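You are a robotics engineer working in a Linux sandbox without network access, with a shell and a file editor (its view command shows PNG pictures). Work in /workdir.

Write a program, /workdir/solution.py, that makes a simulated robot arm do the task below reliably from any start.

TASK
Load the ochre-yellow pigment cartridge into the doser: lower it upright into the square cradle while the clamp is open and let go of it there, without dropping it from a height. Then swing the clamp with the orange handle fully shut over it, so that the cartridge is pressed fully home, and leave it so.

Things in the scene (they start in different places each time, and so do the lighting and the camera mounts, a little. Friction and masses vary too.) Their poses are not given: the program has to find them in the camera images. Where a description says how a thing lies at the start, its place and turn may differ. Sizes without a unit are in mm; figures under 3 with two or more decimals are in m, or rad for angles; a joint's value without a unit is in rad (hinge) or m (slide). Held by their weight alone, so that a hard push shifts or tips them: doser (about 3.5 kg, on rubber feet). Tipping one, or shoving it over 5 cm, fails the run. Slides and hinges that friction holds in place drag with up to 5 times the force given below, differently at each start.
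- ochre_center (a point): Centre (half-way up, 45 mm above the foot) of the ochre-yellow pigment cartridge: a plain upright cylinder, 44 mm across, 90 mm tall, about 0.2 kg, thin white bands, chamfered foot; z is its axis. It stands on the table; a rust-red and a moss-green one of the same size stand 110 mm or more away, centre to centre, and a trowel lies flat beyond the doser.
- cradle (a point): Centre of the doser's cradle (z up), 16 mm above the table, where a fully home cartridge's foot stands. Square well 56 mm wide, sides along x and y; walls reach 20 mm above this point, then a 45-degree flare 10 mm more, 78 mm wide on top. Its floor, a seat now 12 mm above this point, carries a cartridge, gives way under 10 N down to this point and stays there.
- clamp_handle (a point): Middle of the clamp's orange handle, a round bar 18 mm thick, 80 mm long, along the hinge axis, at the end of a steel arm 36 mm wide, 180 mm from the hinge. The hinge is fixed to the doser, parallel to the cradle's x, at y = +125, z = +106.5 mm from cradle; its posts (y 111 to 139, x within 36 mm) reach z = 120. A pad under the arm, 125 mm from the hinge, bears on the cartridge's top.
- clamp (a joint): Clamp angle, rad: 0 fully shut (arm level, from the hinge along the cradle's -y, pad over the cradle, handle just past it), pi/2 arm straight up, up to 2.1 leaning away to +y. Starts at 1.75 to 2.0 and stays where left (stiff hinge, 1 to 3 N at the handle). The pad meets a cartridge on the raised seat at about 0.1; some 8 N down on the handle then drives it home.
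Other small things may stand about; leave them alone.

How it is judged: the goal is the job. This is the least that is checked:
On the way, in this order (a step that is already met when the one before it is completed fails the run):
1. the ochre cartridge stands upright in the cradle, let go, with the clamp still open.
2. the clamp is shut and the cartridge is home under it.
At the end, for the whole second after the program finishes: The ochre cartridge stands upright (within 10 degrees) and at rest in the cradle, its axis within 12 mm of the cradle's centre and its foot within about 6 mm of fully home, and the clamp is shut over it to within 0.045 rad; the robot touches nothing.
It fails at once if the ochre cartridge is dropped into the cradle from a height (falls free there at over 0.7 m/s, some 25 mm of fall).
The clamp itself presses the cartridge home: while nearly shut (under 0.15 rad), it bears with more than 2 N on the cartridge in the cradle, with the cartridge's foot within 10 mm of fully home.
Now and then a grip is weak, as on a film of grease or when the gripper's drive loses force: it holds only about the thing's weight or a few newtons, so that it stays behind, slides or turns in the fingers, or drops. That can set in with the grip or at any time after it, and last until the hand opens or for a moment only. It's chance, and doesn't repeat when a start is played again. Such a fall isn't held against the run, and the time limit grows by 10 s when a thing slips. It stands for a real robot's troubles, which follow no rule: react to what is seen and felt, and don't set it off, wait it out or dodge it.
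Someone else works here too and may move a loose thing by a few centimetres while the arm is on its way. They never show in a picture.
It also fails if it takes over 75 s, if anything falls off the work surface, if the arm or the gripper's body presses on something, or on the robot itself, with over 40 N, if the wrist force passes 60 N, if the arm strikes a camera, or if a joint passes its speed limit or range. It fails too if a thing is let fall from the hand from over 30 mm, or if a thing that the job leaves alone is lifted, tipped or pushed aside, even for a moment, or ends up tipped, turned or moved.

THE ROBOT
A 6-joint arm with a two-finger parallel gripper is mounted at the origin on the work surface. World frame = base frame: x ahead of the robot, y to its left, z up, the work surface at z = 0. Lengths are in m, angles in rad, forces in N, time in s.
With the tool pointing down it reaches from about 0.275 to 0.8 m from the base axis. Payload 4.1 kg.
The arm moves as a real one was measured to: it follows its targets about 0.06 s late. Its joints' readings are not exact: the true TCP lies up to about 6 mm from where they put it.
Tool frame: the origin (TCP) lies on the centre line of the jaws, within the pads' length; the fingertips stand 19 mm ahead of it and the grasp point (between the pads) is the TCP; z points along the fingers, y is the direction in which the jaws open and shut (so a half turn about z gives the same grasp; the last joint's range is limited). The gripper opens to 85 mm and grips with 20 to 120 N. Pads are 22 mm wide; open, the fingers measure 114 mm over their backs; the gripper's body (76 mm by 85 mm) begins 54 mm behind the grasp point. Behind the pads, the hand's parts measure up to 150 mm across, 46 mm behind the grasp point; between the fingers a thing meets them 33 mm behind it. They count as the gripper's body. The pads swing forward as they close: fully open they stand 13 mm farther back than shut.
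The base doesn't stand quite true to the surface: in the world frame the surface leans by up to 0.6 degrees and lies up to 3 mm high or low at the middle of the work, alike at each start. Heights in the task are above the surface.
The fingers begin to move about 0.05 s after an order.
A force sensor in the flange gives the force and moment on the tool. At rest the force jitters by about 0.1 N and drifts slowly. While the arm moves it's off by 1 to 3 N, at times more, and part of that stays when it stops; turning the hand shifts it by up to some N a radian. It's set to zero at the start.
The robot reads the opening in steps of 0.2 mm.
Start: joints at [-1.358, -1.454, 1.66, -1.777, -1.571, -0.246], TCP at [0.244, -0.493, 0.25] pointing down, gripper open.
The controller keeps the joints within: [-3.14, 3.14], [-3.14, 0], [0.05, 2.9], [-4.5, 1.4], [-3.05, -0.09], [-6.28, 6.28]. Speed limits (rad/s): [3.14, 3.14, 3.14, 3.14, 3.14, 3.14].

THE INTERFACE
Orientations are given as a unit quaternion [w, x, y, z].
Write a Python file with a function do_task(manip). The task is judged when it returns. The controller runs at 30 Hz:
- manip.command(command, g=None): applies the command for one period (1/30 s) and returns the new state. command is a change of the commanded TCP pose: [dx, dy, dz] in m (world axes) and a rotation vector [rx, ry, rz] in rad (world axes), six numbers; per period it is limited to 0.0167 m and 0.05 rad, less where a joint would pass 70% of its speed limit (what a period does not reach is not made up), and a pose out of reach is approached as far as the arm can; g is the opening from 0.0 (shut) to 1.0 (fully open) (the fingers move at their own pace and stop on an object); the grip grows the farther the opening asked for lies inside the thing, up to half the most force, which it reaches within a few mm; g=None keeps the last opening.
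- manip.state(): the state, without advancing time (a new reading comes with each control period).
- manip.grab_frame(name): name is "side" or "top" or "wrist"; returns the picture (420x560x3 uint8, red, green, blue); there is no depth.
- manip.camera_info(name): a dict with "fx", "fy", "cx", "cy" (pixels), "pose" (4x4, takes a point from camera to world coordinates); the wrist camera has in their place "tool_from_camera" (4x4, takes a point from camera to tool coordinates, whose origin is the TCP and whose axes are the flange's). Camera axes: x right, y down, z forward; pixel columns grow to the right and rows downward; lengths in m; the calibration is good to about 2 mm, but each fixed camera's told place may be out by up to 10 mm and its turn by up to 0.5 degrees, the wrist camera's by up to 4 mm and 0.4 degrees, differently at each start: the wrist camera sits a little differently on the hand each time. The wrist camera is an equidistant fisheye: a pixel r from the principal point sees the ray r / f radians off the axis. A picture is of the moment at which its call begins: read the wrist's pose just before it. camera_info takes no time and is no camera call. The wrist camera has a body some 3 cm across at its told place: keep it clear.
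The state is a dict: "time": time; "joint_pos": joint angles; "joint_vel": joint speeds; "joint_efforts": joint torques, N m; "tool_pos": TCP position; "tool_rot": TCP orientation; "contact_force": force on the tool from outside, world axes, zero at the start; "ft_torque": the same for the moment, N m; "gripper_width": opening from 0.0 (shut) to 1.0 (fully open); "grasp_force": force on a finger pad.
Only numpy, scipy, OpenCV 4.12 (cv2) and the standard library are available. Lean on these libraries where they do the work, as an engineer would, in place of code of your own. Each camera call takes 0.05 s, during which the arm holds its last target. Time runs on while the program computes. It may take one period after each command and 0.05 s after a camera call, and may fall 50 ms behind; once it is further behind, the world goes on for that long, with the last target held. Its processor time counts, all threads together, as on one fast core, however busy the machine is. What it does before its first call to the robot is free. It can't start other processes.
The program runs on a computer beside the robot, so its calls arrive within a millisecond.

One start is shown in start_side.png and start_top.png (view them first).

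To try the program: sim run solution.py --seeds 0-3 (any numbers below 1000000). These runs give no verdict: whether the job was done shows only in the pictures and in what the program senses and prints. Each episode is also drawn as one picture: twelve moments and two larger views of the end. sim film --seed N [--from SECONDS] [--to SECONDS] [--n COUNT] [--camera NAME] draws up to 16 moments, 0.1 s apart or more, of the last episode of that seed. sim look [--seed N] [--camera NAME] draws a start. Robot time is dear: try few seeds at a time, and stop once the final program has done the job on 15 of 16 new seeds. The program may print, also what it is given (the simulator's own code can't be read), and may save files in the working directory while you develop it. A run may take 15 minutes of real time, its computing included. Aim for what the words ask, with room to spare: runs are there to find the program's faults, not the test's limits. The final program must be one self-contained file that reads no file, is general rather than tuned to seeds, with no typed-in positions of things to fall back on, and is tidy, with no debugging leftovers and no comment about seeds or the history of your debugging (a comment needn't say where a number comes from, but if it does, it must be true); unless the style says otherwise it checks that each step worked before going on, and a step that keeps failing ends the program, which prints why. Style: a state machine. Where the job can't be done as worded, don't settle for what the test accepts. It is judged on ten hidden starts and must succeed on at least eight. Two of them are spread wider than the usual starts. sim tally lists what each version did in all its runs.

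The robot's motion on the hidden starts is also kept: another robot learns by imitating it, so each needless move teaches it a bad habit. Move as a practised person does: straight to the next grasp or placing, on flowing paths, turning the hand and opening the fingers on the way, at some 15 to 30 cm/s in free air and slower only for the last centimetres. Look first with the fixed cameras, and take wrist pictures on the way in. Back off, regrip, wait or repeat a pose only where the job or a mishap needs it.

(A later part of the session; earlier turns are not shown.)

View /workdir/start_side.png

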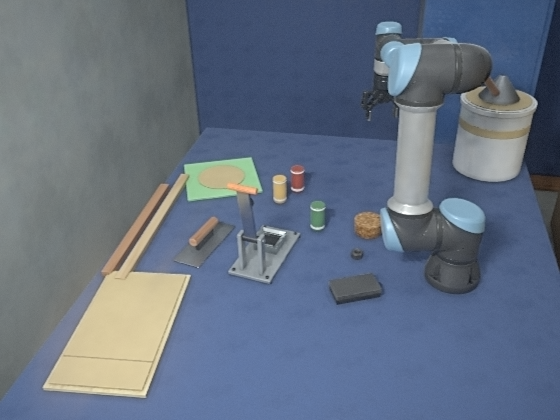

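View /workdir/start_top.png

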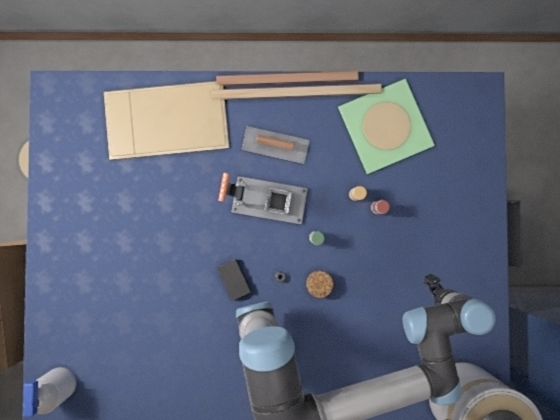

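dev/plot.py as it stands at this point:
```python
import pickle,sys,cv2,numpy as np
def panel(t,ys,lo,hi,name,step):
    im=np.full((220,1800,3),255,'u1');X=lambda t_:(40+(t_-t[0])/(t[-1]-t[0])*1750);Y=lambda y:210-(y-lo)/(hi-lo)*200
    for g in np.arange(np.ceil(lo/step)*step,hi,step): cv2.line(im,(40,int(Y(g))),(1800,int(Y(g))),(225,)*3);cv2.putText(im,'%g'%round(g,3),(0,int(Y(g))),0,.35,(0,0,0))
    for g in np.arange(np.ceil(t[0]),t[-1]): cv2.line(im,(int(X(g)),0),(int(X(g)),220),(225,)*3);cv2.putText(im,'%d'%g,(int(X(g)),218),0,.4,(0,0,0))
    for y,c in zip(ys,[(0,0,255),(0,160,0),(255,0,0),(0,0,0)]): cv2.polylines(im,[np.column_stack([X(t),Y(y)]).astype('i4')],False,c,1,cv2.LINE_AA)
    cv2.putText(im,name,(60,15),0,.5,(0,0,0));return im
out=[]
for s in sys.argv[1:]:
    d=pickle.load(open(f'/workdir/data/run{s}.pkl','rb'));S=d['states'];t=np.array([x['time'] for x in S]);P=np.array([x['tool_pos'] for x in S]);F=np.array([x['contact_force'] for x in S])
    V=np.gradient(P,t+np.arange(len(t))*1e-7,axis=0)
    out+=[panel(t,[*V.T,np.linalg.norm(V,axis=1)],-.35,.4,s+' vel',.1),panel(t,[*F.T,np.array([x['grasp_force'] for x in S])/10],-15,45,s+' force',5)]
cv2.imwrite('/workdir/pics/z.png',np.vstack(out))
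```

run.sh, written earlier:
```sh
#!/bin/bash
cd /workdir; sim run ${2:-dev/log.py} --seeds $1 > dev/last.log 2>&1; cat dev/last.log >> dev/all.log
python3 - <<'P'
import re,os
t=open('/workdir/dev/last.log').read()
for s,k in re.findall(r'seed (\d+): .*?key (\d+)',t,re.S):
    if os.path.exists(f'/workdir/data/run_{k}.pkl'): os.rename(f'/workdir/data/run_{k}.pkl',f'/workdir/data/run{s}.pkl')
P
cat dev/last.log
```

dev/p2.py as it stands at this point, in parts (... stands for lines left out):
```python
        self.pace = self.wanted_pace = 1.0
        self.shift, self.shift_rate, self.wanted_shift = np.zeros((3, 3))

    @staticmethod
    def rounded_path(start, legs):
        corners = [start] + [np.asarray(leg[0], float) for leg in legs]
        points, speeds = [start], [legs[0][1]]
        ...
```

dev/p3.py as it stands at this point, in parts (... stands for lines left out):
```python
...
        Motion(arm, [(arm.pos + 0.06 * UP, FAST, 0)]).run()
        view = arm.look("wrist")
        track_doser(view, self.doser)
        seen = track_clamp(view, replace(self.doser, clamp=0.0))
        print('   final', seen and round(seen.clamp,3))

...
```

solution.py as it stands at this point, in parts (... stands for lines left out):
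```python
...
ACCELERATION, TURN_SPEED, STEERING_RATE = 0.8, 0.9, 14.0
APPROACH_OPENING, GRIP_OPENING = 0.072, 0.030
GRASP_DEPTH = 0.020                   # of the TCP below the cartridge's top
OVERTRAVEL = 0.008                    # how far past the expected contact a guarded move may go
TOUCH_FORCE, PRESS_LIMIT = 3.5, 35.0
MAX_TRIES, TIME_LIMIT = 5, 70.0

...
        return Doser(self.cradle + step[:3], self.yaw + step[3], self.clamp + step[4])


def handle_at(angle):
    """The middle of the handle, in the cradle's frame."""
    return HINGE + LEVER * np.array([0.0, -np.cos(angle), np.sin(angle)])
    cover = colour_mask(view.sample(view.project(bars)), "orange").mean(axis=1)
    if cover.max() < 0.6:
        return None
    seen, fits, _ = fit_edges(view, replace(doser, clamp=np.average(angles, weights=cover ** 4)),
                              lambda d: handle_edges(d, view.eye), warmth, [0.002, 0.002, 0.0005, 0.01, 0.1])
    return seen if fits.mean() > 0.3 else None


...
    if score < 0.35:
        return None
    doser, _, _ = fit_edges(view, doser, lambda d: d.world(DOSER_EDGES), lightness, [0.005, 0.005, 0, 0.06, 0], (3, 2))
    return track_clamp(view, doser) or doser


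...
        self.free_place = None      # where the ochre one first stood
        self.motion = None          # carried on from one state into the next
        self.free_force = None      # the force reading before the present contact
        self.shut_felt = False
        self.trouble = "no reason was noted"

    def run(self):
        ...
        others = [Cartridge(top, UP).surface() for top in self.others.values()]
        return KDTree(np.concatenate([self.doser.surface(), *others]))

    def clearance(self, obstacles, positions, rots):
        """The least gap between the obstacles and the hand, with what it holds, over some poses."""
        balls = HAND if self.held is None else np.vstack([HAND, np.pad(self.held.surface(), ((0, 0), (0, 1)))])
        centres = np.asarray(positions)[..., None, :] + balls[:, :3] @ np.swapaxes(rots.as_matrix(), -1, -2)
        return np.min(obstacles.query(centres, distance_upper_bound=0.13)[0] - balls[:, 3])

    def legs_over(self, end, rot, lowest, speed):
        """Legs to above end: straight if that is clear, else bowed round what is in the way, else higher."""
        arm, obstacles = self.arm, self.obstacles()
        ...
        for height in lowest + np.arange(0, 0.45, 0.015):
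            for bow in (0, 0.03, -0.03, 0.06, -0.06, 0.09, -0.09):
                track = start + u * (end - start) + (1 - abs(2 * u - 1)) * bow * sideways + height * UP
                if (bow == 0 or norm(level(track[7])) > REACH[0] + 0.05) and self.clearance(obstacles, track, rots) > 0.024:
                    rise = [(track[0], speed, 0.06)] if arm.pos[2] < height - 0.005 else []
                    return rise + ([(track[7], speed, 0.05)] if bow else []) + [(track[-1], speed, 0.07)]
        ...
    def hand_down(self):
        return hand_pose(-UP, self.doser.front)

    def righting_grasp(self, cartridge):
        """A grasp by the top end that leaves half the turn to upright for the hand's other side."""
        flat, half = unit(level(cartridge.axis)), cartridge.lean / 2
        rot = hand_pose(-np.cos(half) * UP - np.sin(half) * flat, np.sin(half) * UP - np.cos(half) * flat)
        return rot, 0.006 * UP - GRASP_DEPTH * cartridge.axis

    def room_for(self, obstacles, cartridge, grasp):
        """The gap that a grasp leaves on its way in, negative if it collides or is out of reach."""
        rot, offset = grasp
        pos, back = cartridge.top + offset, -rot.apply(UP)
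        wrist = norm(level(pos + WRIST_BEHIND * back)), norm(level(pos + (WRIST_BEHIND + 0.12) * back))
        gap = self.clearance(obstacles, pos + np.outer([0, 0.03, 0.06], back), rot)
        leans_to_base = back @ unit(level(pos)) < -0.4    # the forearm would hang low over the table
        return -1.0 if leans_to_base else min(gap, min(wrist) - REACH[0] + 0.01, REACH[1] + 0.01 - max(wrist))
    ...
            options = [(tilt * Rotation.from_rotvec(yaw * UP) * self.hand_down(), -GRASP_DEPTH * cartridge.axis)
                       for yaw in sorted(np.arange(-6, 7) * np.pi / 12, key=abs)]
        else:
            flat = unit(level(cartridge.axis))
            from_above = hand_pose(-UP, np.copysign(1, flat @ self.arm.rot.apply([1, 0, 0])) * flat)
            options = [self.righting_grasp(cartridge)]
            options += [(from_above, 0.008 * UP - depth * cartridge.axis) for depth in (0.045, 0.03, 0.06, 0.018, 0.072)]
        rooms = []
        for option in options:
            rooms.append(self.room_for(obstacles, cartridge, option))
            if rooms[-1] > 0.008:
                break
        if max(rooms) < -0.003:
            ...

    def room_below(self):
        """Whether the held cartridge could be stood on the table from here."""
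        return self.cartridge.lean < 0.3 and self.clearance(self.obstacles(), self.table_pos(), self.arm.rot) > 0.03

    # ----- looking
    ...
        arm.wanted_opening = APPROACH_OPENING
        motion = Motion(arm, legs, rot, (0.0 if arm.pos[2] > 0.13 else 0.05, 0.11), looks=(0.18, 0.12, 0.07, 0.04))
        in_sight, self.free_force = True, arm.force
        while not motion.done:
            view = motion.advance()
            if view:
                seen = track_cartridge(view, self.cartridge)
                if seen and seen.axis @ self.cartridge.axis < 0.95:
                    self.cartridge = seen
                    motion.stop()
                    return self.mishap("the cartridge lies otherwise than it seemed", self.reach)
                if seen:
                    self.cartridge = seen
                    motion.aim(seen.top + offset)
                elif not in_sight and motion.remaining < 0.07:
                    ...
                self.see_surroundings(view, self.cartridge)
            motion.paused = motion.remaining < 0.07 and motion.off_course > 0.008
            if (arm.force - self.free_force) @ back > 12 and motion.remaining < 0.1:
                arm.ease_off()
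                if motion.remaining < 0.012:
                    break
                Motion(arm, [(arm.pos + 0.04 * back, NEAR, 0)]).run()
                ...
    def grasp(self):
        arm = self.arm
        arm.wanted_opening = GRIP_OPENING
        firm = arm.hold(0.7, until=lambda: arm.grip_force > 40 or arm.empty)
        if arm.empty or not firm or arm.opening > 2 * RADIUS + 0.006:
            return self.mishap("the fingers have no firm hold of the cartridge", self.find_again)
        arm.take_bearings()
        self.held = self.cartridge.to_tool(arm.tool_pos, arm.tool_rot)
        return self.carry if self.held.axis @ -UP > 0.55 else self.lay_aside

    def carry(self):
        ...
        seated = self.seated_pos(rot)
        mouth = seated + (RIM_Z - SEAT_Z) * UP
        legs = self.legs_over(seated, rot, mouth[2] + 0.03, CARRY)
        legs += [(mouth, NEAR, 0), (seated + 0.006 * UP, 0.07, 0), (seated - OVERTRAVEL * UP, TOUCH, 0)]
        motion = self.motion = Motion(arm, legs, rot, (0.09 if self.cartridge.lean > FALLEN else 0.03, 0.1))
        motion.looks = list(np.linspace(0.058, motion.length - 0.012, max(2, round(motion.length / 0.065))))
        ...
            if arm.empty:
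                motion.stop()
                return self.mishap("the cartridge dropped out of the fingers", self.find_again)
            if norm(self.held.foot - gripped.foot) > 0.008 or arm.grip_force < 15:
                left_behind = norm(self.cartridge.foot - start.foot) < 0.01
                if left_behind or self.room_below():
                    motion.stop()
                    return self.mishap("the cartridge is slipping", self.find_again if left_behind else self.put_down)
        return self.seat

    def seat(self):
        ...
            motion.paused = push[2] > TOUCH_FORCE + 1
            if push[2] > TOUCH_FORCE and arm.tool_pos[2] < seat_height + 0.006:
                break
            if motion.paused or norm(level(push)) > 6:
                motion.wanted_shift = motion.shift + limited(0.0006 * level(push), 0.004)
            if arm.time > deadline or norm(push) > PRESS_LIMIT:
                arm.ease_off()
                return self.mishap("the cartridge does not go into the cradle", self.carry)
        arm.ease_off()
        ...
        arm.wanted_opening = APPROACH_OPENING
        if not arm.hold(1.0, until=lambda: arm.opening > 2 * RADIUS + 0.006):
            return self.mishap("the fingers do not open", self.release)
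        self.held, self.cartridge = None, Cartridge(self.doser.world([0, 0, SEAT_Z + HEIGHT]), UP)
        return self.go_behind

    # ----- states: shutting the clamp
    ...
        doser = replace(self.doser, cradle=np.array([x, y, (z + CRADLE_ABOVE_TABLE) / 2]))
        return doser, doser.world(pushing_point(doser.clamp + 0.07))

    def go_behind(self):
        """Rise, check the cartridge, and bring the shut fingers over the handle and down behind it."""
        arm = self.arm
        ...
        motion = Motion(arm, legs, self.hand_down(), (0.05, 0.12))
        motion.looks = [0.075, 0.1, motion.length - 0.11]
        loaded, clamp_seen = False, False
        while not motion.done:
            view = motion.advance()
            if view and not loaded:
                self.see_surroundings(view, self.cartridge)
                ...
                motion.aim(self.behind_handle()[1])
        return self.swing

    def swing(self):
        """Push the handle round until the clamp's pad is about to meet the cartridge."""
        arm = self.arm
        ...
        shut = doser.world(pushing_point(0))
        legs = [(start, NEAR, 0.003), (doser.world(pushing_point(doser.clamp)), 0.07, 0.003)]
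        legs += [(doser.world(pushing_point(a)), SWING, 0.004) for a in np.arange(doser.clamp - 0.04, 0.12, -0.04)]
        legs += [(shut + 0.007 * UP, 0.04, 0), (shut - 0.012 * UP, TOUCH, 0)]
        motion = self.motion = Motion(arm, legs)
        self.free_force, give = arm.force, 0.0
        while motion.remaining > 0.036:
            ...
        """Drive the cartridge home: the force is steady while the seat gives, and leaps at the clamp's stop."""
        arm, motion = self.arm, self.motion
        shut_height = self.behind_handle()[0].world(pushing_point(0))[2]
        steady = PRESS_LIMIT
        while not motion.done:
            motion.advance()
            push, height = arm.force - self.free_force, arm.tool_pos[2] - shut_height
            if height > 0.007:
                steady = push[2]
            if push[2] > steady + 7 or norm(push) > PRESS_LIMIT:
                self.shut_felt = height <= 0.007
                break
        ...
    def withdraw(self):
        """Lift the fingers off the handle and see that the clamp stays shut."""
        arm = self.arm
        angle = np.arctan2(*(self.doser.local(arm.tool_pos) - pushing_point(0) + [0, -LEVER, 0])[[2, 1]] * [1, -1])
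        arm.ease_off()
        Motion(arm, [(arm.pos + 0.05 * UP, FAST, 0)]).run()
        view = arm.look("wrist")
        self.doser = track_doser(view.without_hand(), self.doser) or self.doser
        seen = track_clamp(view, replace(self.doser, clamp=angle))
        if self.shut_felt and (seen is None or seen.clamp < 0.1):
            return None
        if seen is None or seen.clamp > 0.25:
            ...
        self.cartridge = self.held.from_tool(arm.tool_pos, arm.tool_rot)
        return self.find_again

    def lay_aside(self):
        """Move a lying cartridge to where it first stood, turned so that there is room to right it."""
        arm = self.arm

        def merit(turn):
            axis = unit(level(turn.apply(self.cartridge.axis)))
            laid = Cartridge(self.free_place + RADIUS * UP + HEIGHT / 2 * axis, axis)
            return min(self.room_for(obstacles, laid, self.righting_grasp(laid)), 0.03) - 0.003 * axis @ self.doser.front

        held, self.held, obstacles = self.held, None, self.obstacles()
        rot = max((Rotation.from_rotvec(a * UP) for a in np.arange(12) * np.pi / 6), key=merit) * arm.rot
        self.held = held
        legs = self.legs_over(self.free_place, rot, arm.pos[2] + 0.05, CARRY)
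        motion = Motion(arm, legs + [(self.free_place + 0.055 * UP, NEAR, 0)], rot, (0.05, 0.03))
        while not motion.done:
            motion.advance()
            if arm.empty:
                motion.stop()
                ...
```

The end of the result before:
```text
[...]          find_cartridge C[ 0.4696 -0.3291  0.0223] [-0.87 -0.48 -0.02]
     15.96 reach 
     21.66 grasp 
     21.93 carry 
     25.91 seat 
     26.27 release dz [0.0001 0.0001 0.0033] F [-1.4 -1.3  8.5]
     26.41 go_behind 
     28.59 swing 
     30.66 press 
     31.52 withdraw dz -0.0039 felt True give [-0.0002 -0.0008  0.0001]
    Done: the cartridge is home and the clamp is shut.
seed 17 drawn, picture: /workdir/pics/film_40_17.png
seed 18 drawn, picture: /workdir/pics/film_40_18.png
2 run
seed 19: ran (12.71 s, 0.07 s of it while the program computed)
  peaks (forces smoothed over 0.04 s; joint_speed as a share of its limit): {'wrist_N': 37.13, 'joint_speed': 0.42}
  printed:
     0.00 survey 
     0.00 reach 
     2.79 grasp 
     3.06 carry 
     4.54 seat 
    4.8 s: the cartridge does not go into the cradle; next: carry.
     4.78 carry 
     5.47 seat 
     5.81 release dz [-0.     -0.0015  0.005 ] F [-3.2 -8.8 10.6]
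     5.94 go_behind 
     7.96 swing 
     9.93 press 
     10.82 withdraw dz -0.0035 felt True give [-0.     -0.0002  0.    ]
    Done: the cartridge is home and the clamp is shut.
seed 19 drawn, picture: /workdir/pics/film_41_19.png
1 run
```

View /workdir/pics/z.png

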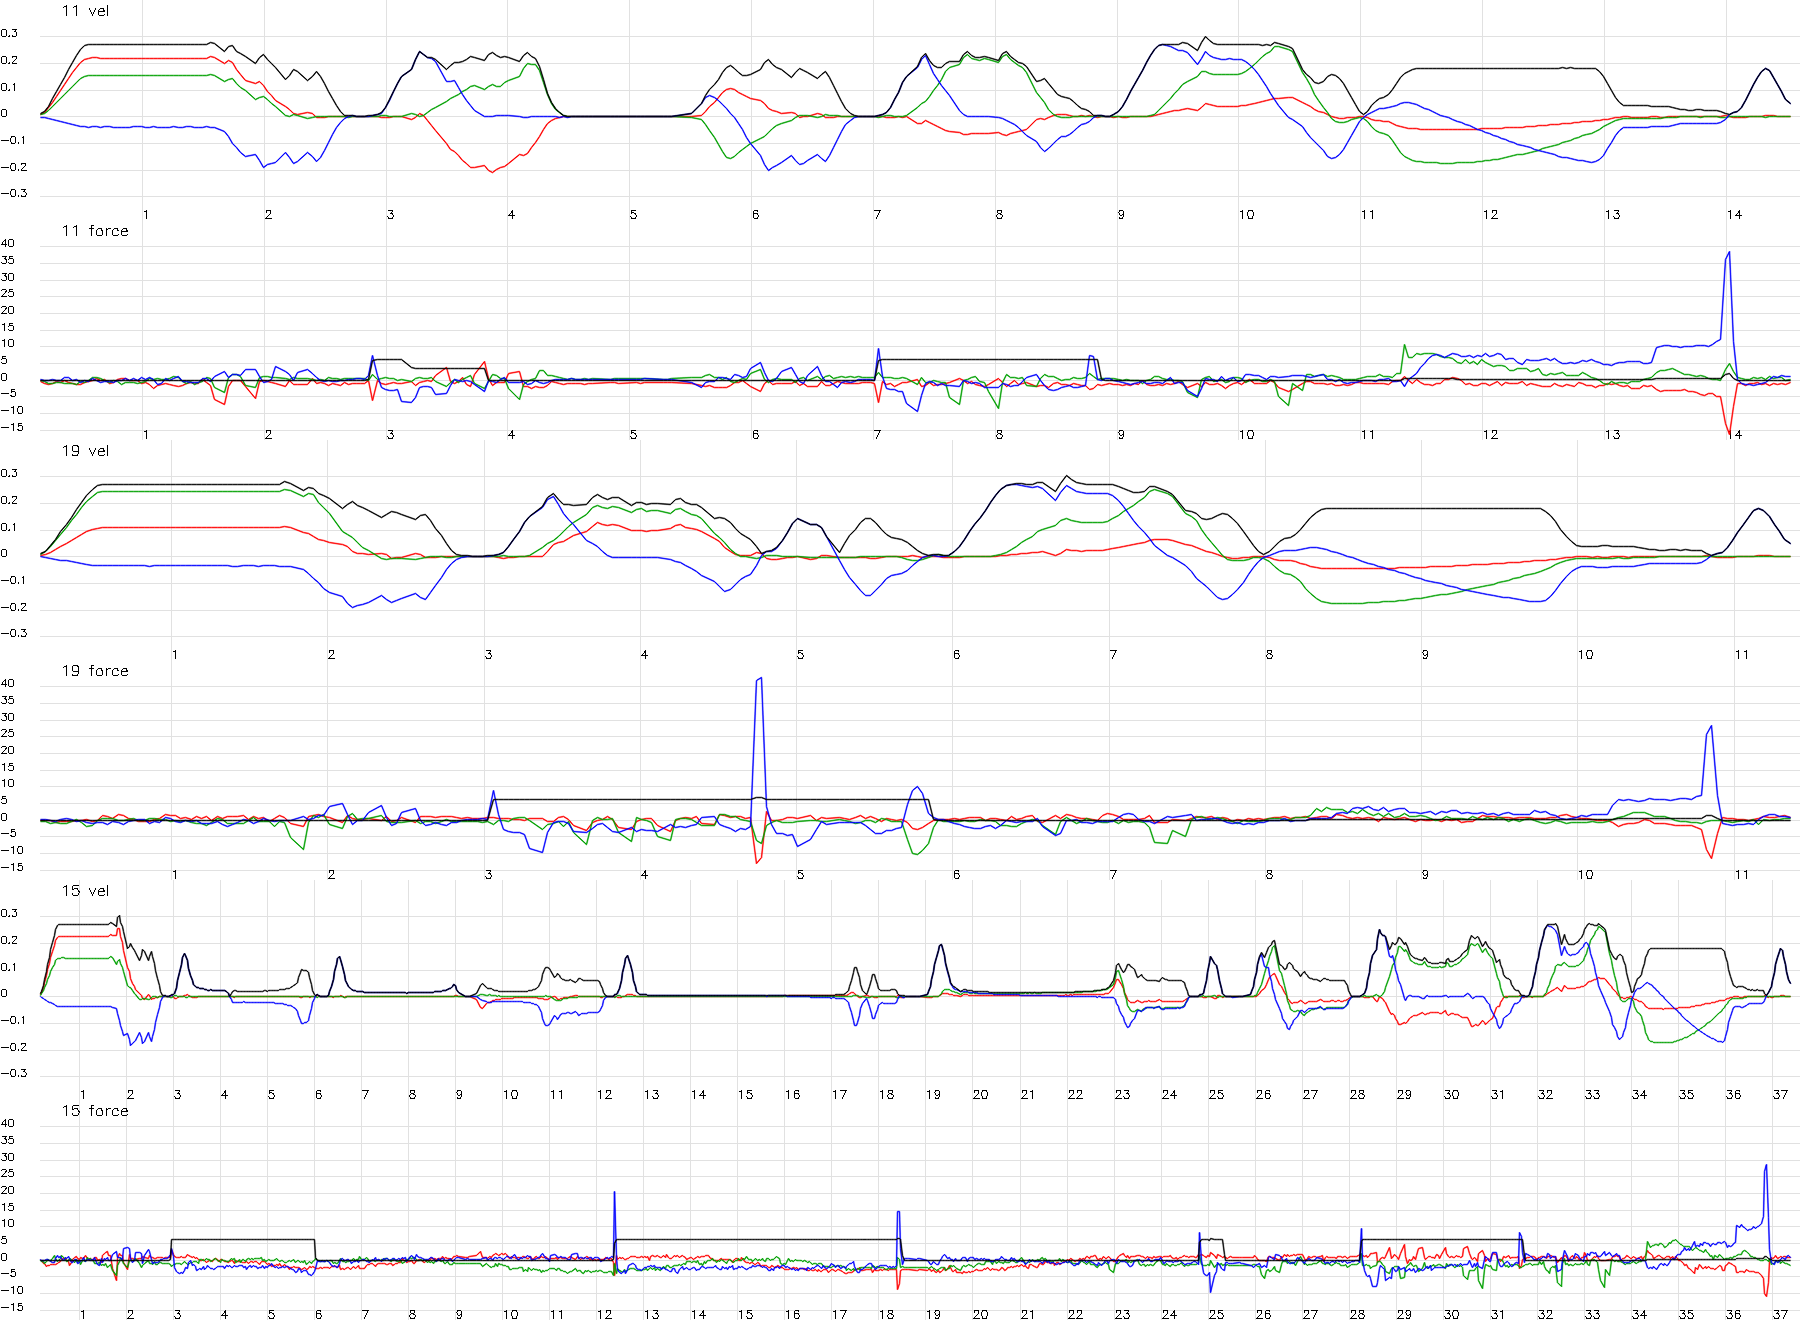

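```bash
cd /workdir; python3 - <<'E'
exec(open('/workdir/dev/ed.py').read())
rep("from_above = hand_pose(-UP, np.copysign(1, flat @ self.arm.rot.apply([1, 0, 0])) * flat)\n            options = [self.righting_grasp(cartridge)]\n            options += [(from_above, 0.008 * UP - depth * cartridge.axis) for depth in (0.045, 0.03, 0.06, 0.018, 0.072)]",
"options = [self.righting_grasp(cartridge)]\n            options += [self.lifting_grasp(cartridge, depth) for depth in (0.045, 0.03, 0.06, 0.018, 0.072)]")
rep("            flat = unit(level(cartridge.axis))\n            options = [self.right","            options = [self.right")
between("    def righting_grasp","    def room_for",'''    @staticmethod
    def righting_grasp(cartridge):
        """A grasp on a fallen cartridge's top end that leans as far before it is stood up as after."""
        flat, half = unit(level(cartridge.axis)), cartridge.lean / 2
        rot = hand_pose(-np.cos(half) * UP - np.sin(half) * flat, np.sin(half) * UP - np.cos(half) * flat)
        return rot, max(0.005, LOWEST_GRASP - cartridge.top[2]) * UP - GRASP_DEPTH * cartridge.axis

    @staticmethod
    def lifting_grasp(cartridge, depth):
        """A grasp straight down on a fallen cartridge, depth from its top."""
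        rot = hand_pose(-UP, -unit(level(cartridge.axis)))
        return rot, max(0.005, LOWEST_GRASP - cartridge.top[2]) * UP - depth * cartridge.axis

''')
rep("OVERTRAVEL = 0.008 ","LOWEST_GRASP = 0.029                  # of the TCP above the table\nOVERTRAVEL = 0.008 ")
rep("if rooms[-1] > 0.008:","if rooms[-1] > 0.006:")
between("    def lay_aside(self):","        while not motion.done:\n            motion.advance()\n            if arm.empty",'''    def lay_aside(self):
        """Move a fallen cartridge to near where it first stood, turned so that there is room to right it."""
        arm, obstacles = self.arm, self.obstacles()

        def merit(laid):
            grasps = self.righting_grasp(laid), self.lifting_grasp(laid, HEIGHT / 2)
            room = min(0.025, *(self.room_for(obstacles, laid, grasp) for grasp in grasps))
            return room - 0.004 * laid.axis @ self.doser.front - 0.05 * norm(laid.centre - self.free_place)

        ways = [heading(a) for a in np.arange(12) * np.pi / 6]
        places = [self.free_place] + [self.free_place + 0.05 * way for way in ways[::2]]
        laid = max((Cartridge(place + RADIUS * UP + HEIGHT / 2 * way, way) for place in places for way in ways), key=merit)
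        rot = self.lifting_grasp(laid, HEIGHT / 2)[0]
        end = laid.centre - rot.apply(self.held.centre) + 0.025 * UP
        motion = Motion(arm, self.legs_over(end, rot, arm.pos[2] + 0.05, CARRY) + [(end, NEAR, 0)], rot, (0.04, 0.02))
''')
rep('''    def clearance(self, obstacles, positions, rots):
        """The least gap between the obstacles and the hand, with what it holds, over some poses."""
        balls = HAND if self.held is None else np.vstack([HAND, np.pad(self.held.surface(), ((0, 0), (0, 1)))])
        centres = np.asarray(positions)[..., None, :] + balls[:, :3] @ np.swapaxes(rots.as_matrix(), -1, -2)
        return np.min(obstacles.query(centres, distance_upper_bound=0.13)[0] - balls[:, 3])

''','')
rep('''def handle_at(angle):''','''def clearance(obstacles, positions, rots, held=None):
    """The least gap between the obstacles (a KDTree) and the hand, with what it holds, over some poses."""
    balls = HAND if held is None else np.vstack([HAND, np.pad(held.surface(), ((0, 0), (0, 1)))])
    centres = positions[..., None, :] + balls[:, :3] @ np.swapaxes(rots.as_matrix(), -1, -2)
    return np.min(obstacles.query(centres, distance_upper_bound=0.13)[0] - balls[:, 3])


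def handle_at(angle):''')
rep("                if (bow == 0 or norm(level(track[7])) > REACH[0] + 0.05) and self.clearance(obstacles, track, rots) > 0.024:","                in_reach = bow == 0 or REACH[0] + 0.05 < norm(level(track[7])) < REACH[1] - 0.05\n                if in_reach and clearance(obstacles, track, rots, self.held) > 0.024:")
rep("gap = self.clearance(","gap = clearance(")
rep("self.clearance(self.obstacles(), self.table_pos(), self.arm.rot) > 0.03","clearance(self.obstacles(), self.table_pos(), self.arm.rot, self.held) > 0.03")
rep("    def room_for(self, obstacles","    @staticmethod\n    def room_for(obstacles")
rep("        return self.carry if self.held.axis @ -UP > 0.55 else self.lay_aside",'''        if self.held.axis @ -UP < 0.55:
            return self.mishap("there is no room to stand the cartridge up where it lies", self.lay_aside)
        return self.carry''')
rep("arm.grip_force > 40 or arm.empty","arm.grip_force > FIRM_GRIP or arm.empty")
rep("TOUCH_FORCE, PRESS_LIMIT = 3.5, 35.0","FIRM_GRIP, TOUCH_FORCE, PRESS_LIMIT = 20.0, 3.5, 35.0")
between("            if norm(self.held.foot - gripped.foot)","        return self.seat",'''            slid = norm((self.held.foot - gripped.foot)[[0, 2]])    # across the jaws it only centres
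            if slid > 0.008 or arm.grip_force < FIRM_GRIP / 2:
                if norm(level(self.cartridge.centre - start.centre)) < 0.012 or self.room_below():
                    motion.stop()
                    return self.mishap("the cartridge is slipping", self.put_down)
''')
rep("(seated + 0.006 * UP, 0.07, 0)","(seated + 0.005 * UP, 0.05, 0)")
rep('''            if motion.paused or norm(level(push)) > 6:
''','''            if motion.paused or norm(level(push)) > 6:
                motion.pace = 0.0
''')
rep("        self.held, self.cartridge = None, Cartridge(self.doser.world([0, 0, SEAT_Z + HEIGHT]), UP)\n","        self.held, self.cartridge = None, Cartridge(self.doser.world([0, 0, SEAT_Z + HEIGHT]), UP)\n")
rep("        self.shut_felt = False\n        self.trouble","        self.loaded = False         # the cartridge was seen standing in the cradle\n        self.shut_felt = False      # the clamp's stop was felt\n        self.trouble")
between("    def go_behind(self):","    def swing(self):",'''    def pushing_hand(self, point):
        """The hand's orientation at the open handle: far out, it leans sideways to keep the wrist in reach."""
        beyond = max(norm(level(point)) - (REACH[1] - 0.06), 0)
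        gain = WRIST_BEHIND * heading(self.doser.yaw) @ unit(level(point))
        return Rotation.from_rotvec(np.clip(beyond / gain, -0.5, 0.5) * self.doser.front) * self.hand_down()

    def go_behind(self):
        """Rise, check the cartridge, and bring the shut fingers over the handle and down behind it."""
        arm, front = self.arm, self.doser.front
        end, handle = self.behind_handle()[1], self.doser.world(handle_at(self.doser.clamp))
        over = (handle[2] + 0.06) * UP
        legs = [(level(arm.pos) + max(arm.pos[2], self.cartridge.top[2] + 0.07) * UP, FAST, 0.05),
                (level(handle + 0.06 * front) + over, FAST, 0.05), (level(end - 0.008 * front) + over, FAST, 0.03),
                (end, NEAR, 0)]
        motion = Motion(arm, legs, self.pushing_hand(end), (0.05, 0.12), looks=(0.06, 0.085))
        if not self.loaded:
            motion.looks.append(motion.length - 0.11)
        while not motion.done:
            view = motion.advance()
            if view and self.loaded:
                self.doser = track_clamp(view, self.doser) or self.doser
                motion.aim(self.behind_handle()[1])
            elif view:
                self.see_surroundings(view, self.cartridge)
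                motion.aim(self.behind_handle()[1])
                seen = track_cartridge(view, self.cartridge)
                self.loaded = seen is not None and self.doser.holds(seen)
                if not self.loaded:
                    motion.stop()
                    return self.mishap("the cartridge does not stand in the cradle", self.find_again)
            if self.loaded and arm.pos[2] > self.cartridge.top[2] + 0.04:
                arm.wanted_opening = 0.0
        return self.swing

''')
rep("(shut - 0.012 * UP, TOUCH, 0)]\n        motion = self.motion = Motion(arm, legs)","(shut - 0.012 * UP, 0.02, 0)]\n        motion = self.motion = Motion(arm, legs, self.hand_down(), (0.05, 0.06))")
rep("        steady = PRESS_LIMIT\n","        stop_force = (arm.force - self.free_force)[2] + 12\n")
rep('''                steady = push[2]
            if push[2] > steady + 7 or''','''                stop_force = max(stop_force, push[2] + 6)
            if push[2] > stop_force or''')
between("        angle = np.arctan2(*(self.doser","        arm.ease_off()\n        Motion(arm, [(arm.pos + 0.05","")
rep("replace(self.doser, clamp=angle)","replace(self.doser, clamp=0.0)")
rep("seen.clamp < 0.1):","seen.clamp < 0.12):")
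rep('''        self.cartridge = seen
        return self.go_behind if self.doser.holds(seen) else self.reach''','''        self.cartridge, self.loaded = seen, self.doser.holds(seen)
        return self.go_behind if self.loaded else self.reach''')
rep('''    seen, fits, _ = fit_edges(view, replace(doser, clamp=np.average(angles, weights=cover ** 4)),
                              lambda d: handle_edges(d, view.eye), warmth, [0.002, 0.002, 0.0005, 0.01, 0.1])
    return seen if fits.mean() > 0.3 else None''','''    rough = replace(doser, clamp=np.average(angles, weights=cover ** 4))
    seen, fits, _ = fit_edges(view, rough, lambda d: handle_edges(d, view.eye), warmth, [0.002, 0.002, 0.0005, 0.01, 0.1])
    return seen if fits.mean() > 0.3 else rough''')
rep("    return track_clamp(view, doser) or doser","    return track_clamp(view, doser)")
save()
E
cat >> dev/fault.py <<'E'
if MODE=='far':
    f1=sol.Job.pushing_hand
    sol.Job.pushing_hand=lambda self,p:f1(self,p*ARG[0]/np.hypot(*p[:2]))
E
F='grep -v -e track_ -e key'
echo "topple 0 0 47 2.0 0 0" > dev/fault.txt; dev/run.sh 16-16 dev/fault.py | $F
echo "drop 0.45 0.07 45.3" > dev/fault.txt; dev/run.sh 20-21 dev/fault.py | grep -v -e track_[dc] -e key
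echo "far 0.85" > dev/fault.txt; dev/run.sh 22-22 dev/fault.py | grep -v -e track_[hd] -e key
echo "offset 0.009 0.008" > dev/fault.txt; dev/run.sh 19-19 dev/fault.py | $F; python3 dev/plot.py 20 22 19
```

View /workdir/pics/z.png

```text
seed 16: ran (30.61 s, 0.36 s of it while the program computed)
  peaks (forces smoothed over 0.04 s; joint_speed as a share of its limit): {'wrist_N': 17.67, 'joint_speed': 0.42}; upsets: ['ochre was moved 20 mm at 1.1 s']
  printed:
     0.00 survey 
     0.00 reach 
     2.49 grasp 
     8.82 find_again 
         find_cartridge C[ 0.4788 -0.2347  0.0244] [-0.94 -0.33  0.  ]
         find_cartridge C[ 0.4789 -0.2347  0.0243] [-0.94 -0.33  0.  ]
     9.08 reach 
     12.84 grasp 
    13.1 s: there is no room to stand the cartridge up where it lies; next: lay_aside.
     13.11 lay_aside 
     15.88 put_down 
     16.66 find_again 
         find_cartridge C[ 0.4525 -0.1793  0.0225] [0.01 1.   0.06]
         find_cartridge C[ 0.4524 -0.1789  0.0223] [0.01 1.   0.07]
     17.07 reach 
     19.96 grasp 
     20.23 carry 
     23.04 seat 
     23.44 release dz [-0.0002  0.      0.0032] F [-0.2 -2.4  4. ]
     23.57 go_behind 
     25.76 swing 
     27.76 press 
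     28.73 withdraw dz -0.0036 felt True give [-0.     -0.0001  0.    ]
    Done: the cartridge is home and the clamp is shut.
seed 16 drawn, picture: /workdir/pics/film_42_16.png
1 run
seed 20: ran (15.34 s, 0.42 s of it while the program computed)
  peaks (forces smoothed over 0.04 s; joint_speed as a share of its limit): {'wrist_N': 27.35, 'joint_speed': 0.3}; upsets: ['ochre was moved 26 mm at 1.5 s']
  printed:
     0.00 survey 
     0.00 reach 
     2.87 grasp 
     3.13 carry 
         track_held C[-0.0006  0.0008 -0.0167] [ 0.01  0.01 -1.  ]
         track_held C[-0.0009  0.0008 -0.017 ] [-0.    0.01 -1.  ]
    4.0 s: the cartridge dropped out of the fingers; next: find_again.
     4.03 find_again 
         find_cartridge C[ 0.5241 -0.0441  0.0988] [0.   0.05 1.  ]
         find_cartridge C[ 0.523  -0.0485  0.0958] [-0.01 -0.03  1.  ]
         find_cartridge C[ 0.5225 -0.0477  0.0982] [-0.01  0.04  1.  ]
     4.82 reach 
     6.41 grasp 
     6.67 carry 
         track_held C[-0.0008  0.001  -0.0185] [ 0.01  0.   -1.  ]
         track_held C[-0.0018  0.001  -0.0167] [ 0.    0.01 -1.  ]
         track_held C[-0.0016  0.0009 -0.0169] [ 0.01  0.   -1.  ]
     7.79 seat 
     8.22 release dz [-0.     -0.      0.0023] F [-0.6 -2.4  8.9]
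     8.36 go_behind 
     10.41 swing 
     12.47 press 
     13.41 withdraw dz -0.0027 felt True give [ 0.     -0.0006  0.0001]
    Done: the cartridge is home and the clamp is shut.
seed 21: ran (14.71 s, 0.23 s of it while the program computed)
  peaks (forces smoothed over 0.04 s; joint_speed as a share of its limit): {'wrist_N': 17.99, 'joint_speed': 0.4}
  printed:
     0.00 survey 
     0.00 reach 
     2.42 grasp 
     2.69 carry 
         track_held C[-0.0001  0.0006 -0.0195] [-0.01  0.   -1.  ]
         track_held C[-0.0002  0.0002 -0.0132] [-0.01  0.   -1.  ]
    3.5 s: the cartridge is slipping; next: put_down.
     3.46 put_down 
         track_held None
     3.54 find_again 
         find_cartridge C[ 0.562  -0.3232  0.0918] [0.02 0.01 1.  ]
         find_cartridge C[ 0.5619 -0.3233  0.0919] [0.02 0.02 1.  ]
     4.07 reach 
     4.91 grasp 
     5.17 carry 
         track_held C[-0.0009  0.0005 -0.0188] [-0. -0. -1.]
         track_held C[-0.0003  0.0008 -0.0188] [-0.01  0.   -1.  ]
         track_held C[-0.0019  0.0008 -0.0131] [-0.03 -0.   -1.  ]
         track_held C[-0.0012  0.0004 -0.0095] [-0.02 -0.01 -1.  ]
         track_held C[-0.0014  0.0004 -0.0064] [ 0.01 -0.01 -1.  ]
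         track_held C[-0.0017  0.0006 -0.0051] [ 0.03 -0.01 -1.  ]
     7.14 seat 
     7.64 release dz [0.0001 0.0001 0.0013] F [-1.7 -0.2  9.7]
     7.78 go_behind 
     9.79 swing 
     11.89 press 
     12.82 withdraw dz -0.0023 felt True give [0. 0. 0.]
    Done: the cartridge is home and the clamp is shut.
seed 20 drawn, picture: /workdir/pics/film_44_20.png
seed 21 drawn, picture: /workdir/pics/film_44_21.png
2 run
seed 22: ran (11.97 s, 0.07 s of it while the program computed)
  peaks (forces smoothed over 0.04 s; joint_speed as a share of its limit): {'wrist_N': 22.34, 'joint_speed': 0.27}
  printed:
     0.00 survey 
         track_clamp D[0.5301 0.083  0.016 ] y0.088 c1.771
     0.00 reach 
         track_cartridge C[ 0.5859 -0.1356  0.0904] [ 0.01 -0.    1.  ]
         track_cartridge C[ 0.5866 -0.1363  0.0902] [0.   0.01 1.  ]
         track_cartridge C[ 0.587  -0.1364  0.0896] [0.01 0.01 1.  ]
         track_cartridge C[ 0.5872 -0.1362  0.0891] [0.01 0.   1.  ]
     2.85 grasp 
     3.12 carry 
     4.70 seat 
     5.17 release dz [-0.0001 -0.      0.0018] F [-2.1 -0.4  8.7]
     5.30 go_behind 
         track_cartridge C[0.5297 0.0895 0.1195] [-0. -0.  1.]
         track_clamp D[0.5306 0.0907 0.0145] y0.109 c1.766
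         track_clamp D[0.5309 0.0907 0.0145] y0.107 c1.765
     7.32 swing 
     9.22 press 
     10.08 withdraw dz -0.0022 felt True give [ 0. -0.  0.]
         track_clamp D[0.5295 0.0887 0.014 ] y0.115 c0.044
    Done: the cartridge is home and the clamp is shut.
seed 22 drawn, picture: /workdir/pics/film_45_22.png
1 run
seed 19: ran (13.06 s, 0.06 s of it while the program computed)
  peaks (forces smoothed over 0.04 s; joint_speed as a share of its limit): {'wrist_N': 27.63, 'joint_speed': 0.42}
  printed:
     0.00 survey 
     0.00 reach 
     2.77 grasp 
     3.04 carry 
     4.53 seat 
    4.8 s: the cartridge does not go into the cradle; next: carry.
     4.83 carry 
     5.56 seat 
     6.09 release dz [-0.0007 -0.003   0.005 ] F [ 0.6 -2.5  0.4]
     6.22 go_behind 
     8.24 swing 
     10.21 press 
     11.18 withdraw dz -0.0032 felt True give [-0.     -0.0001  0.    ]
    Done: the cartridge is home and the clamp is shut.
seed 19 drawn, picture: /workdir/pics/film_46_19.png
1 run
```

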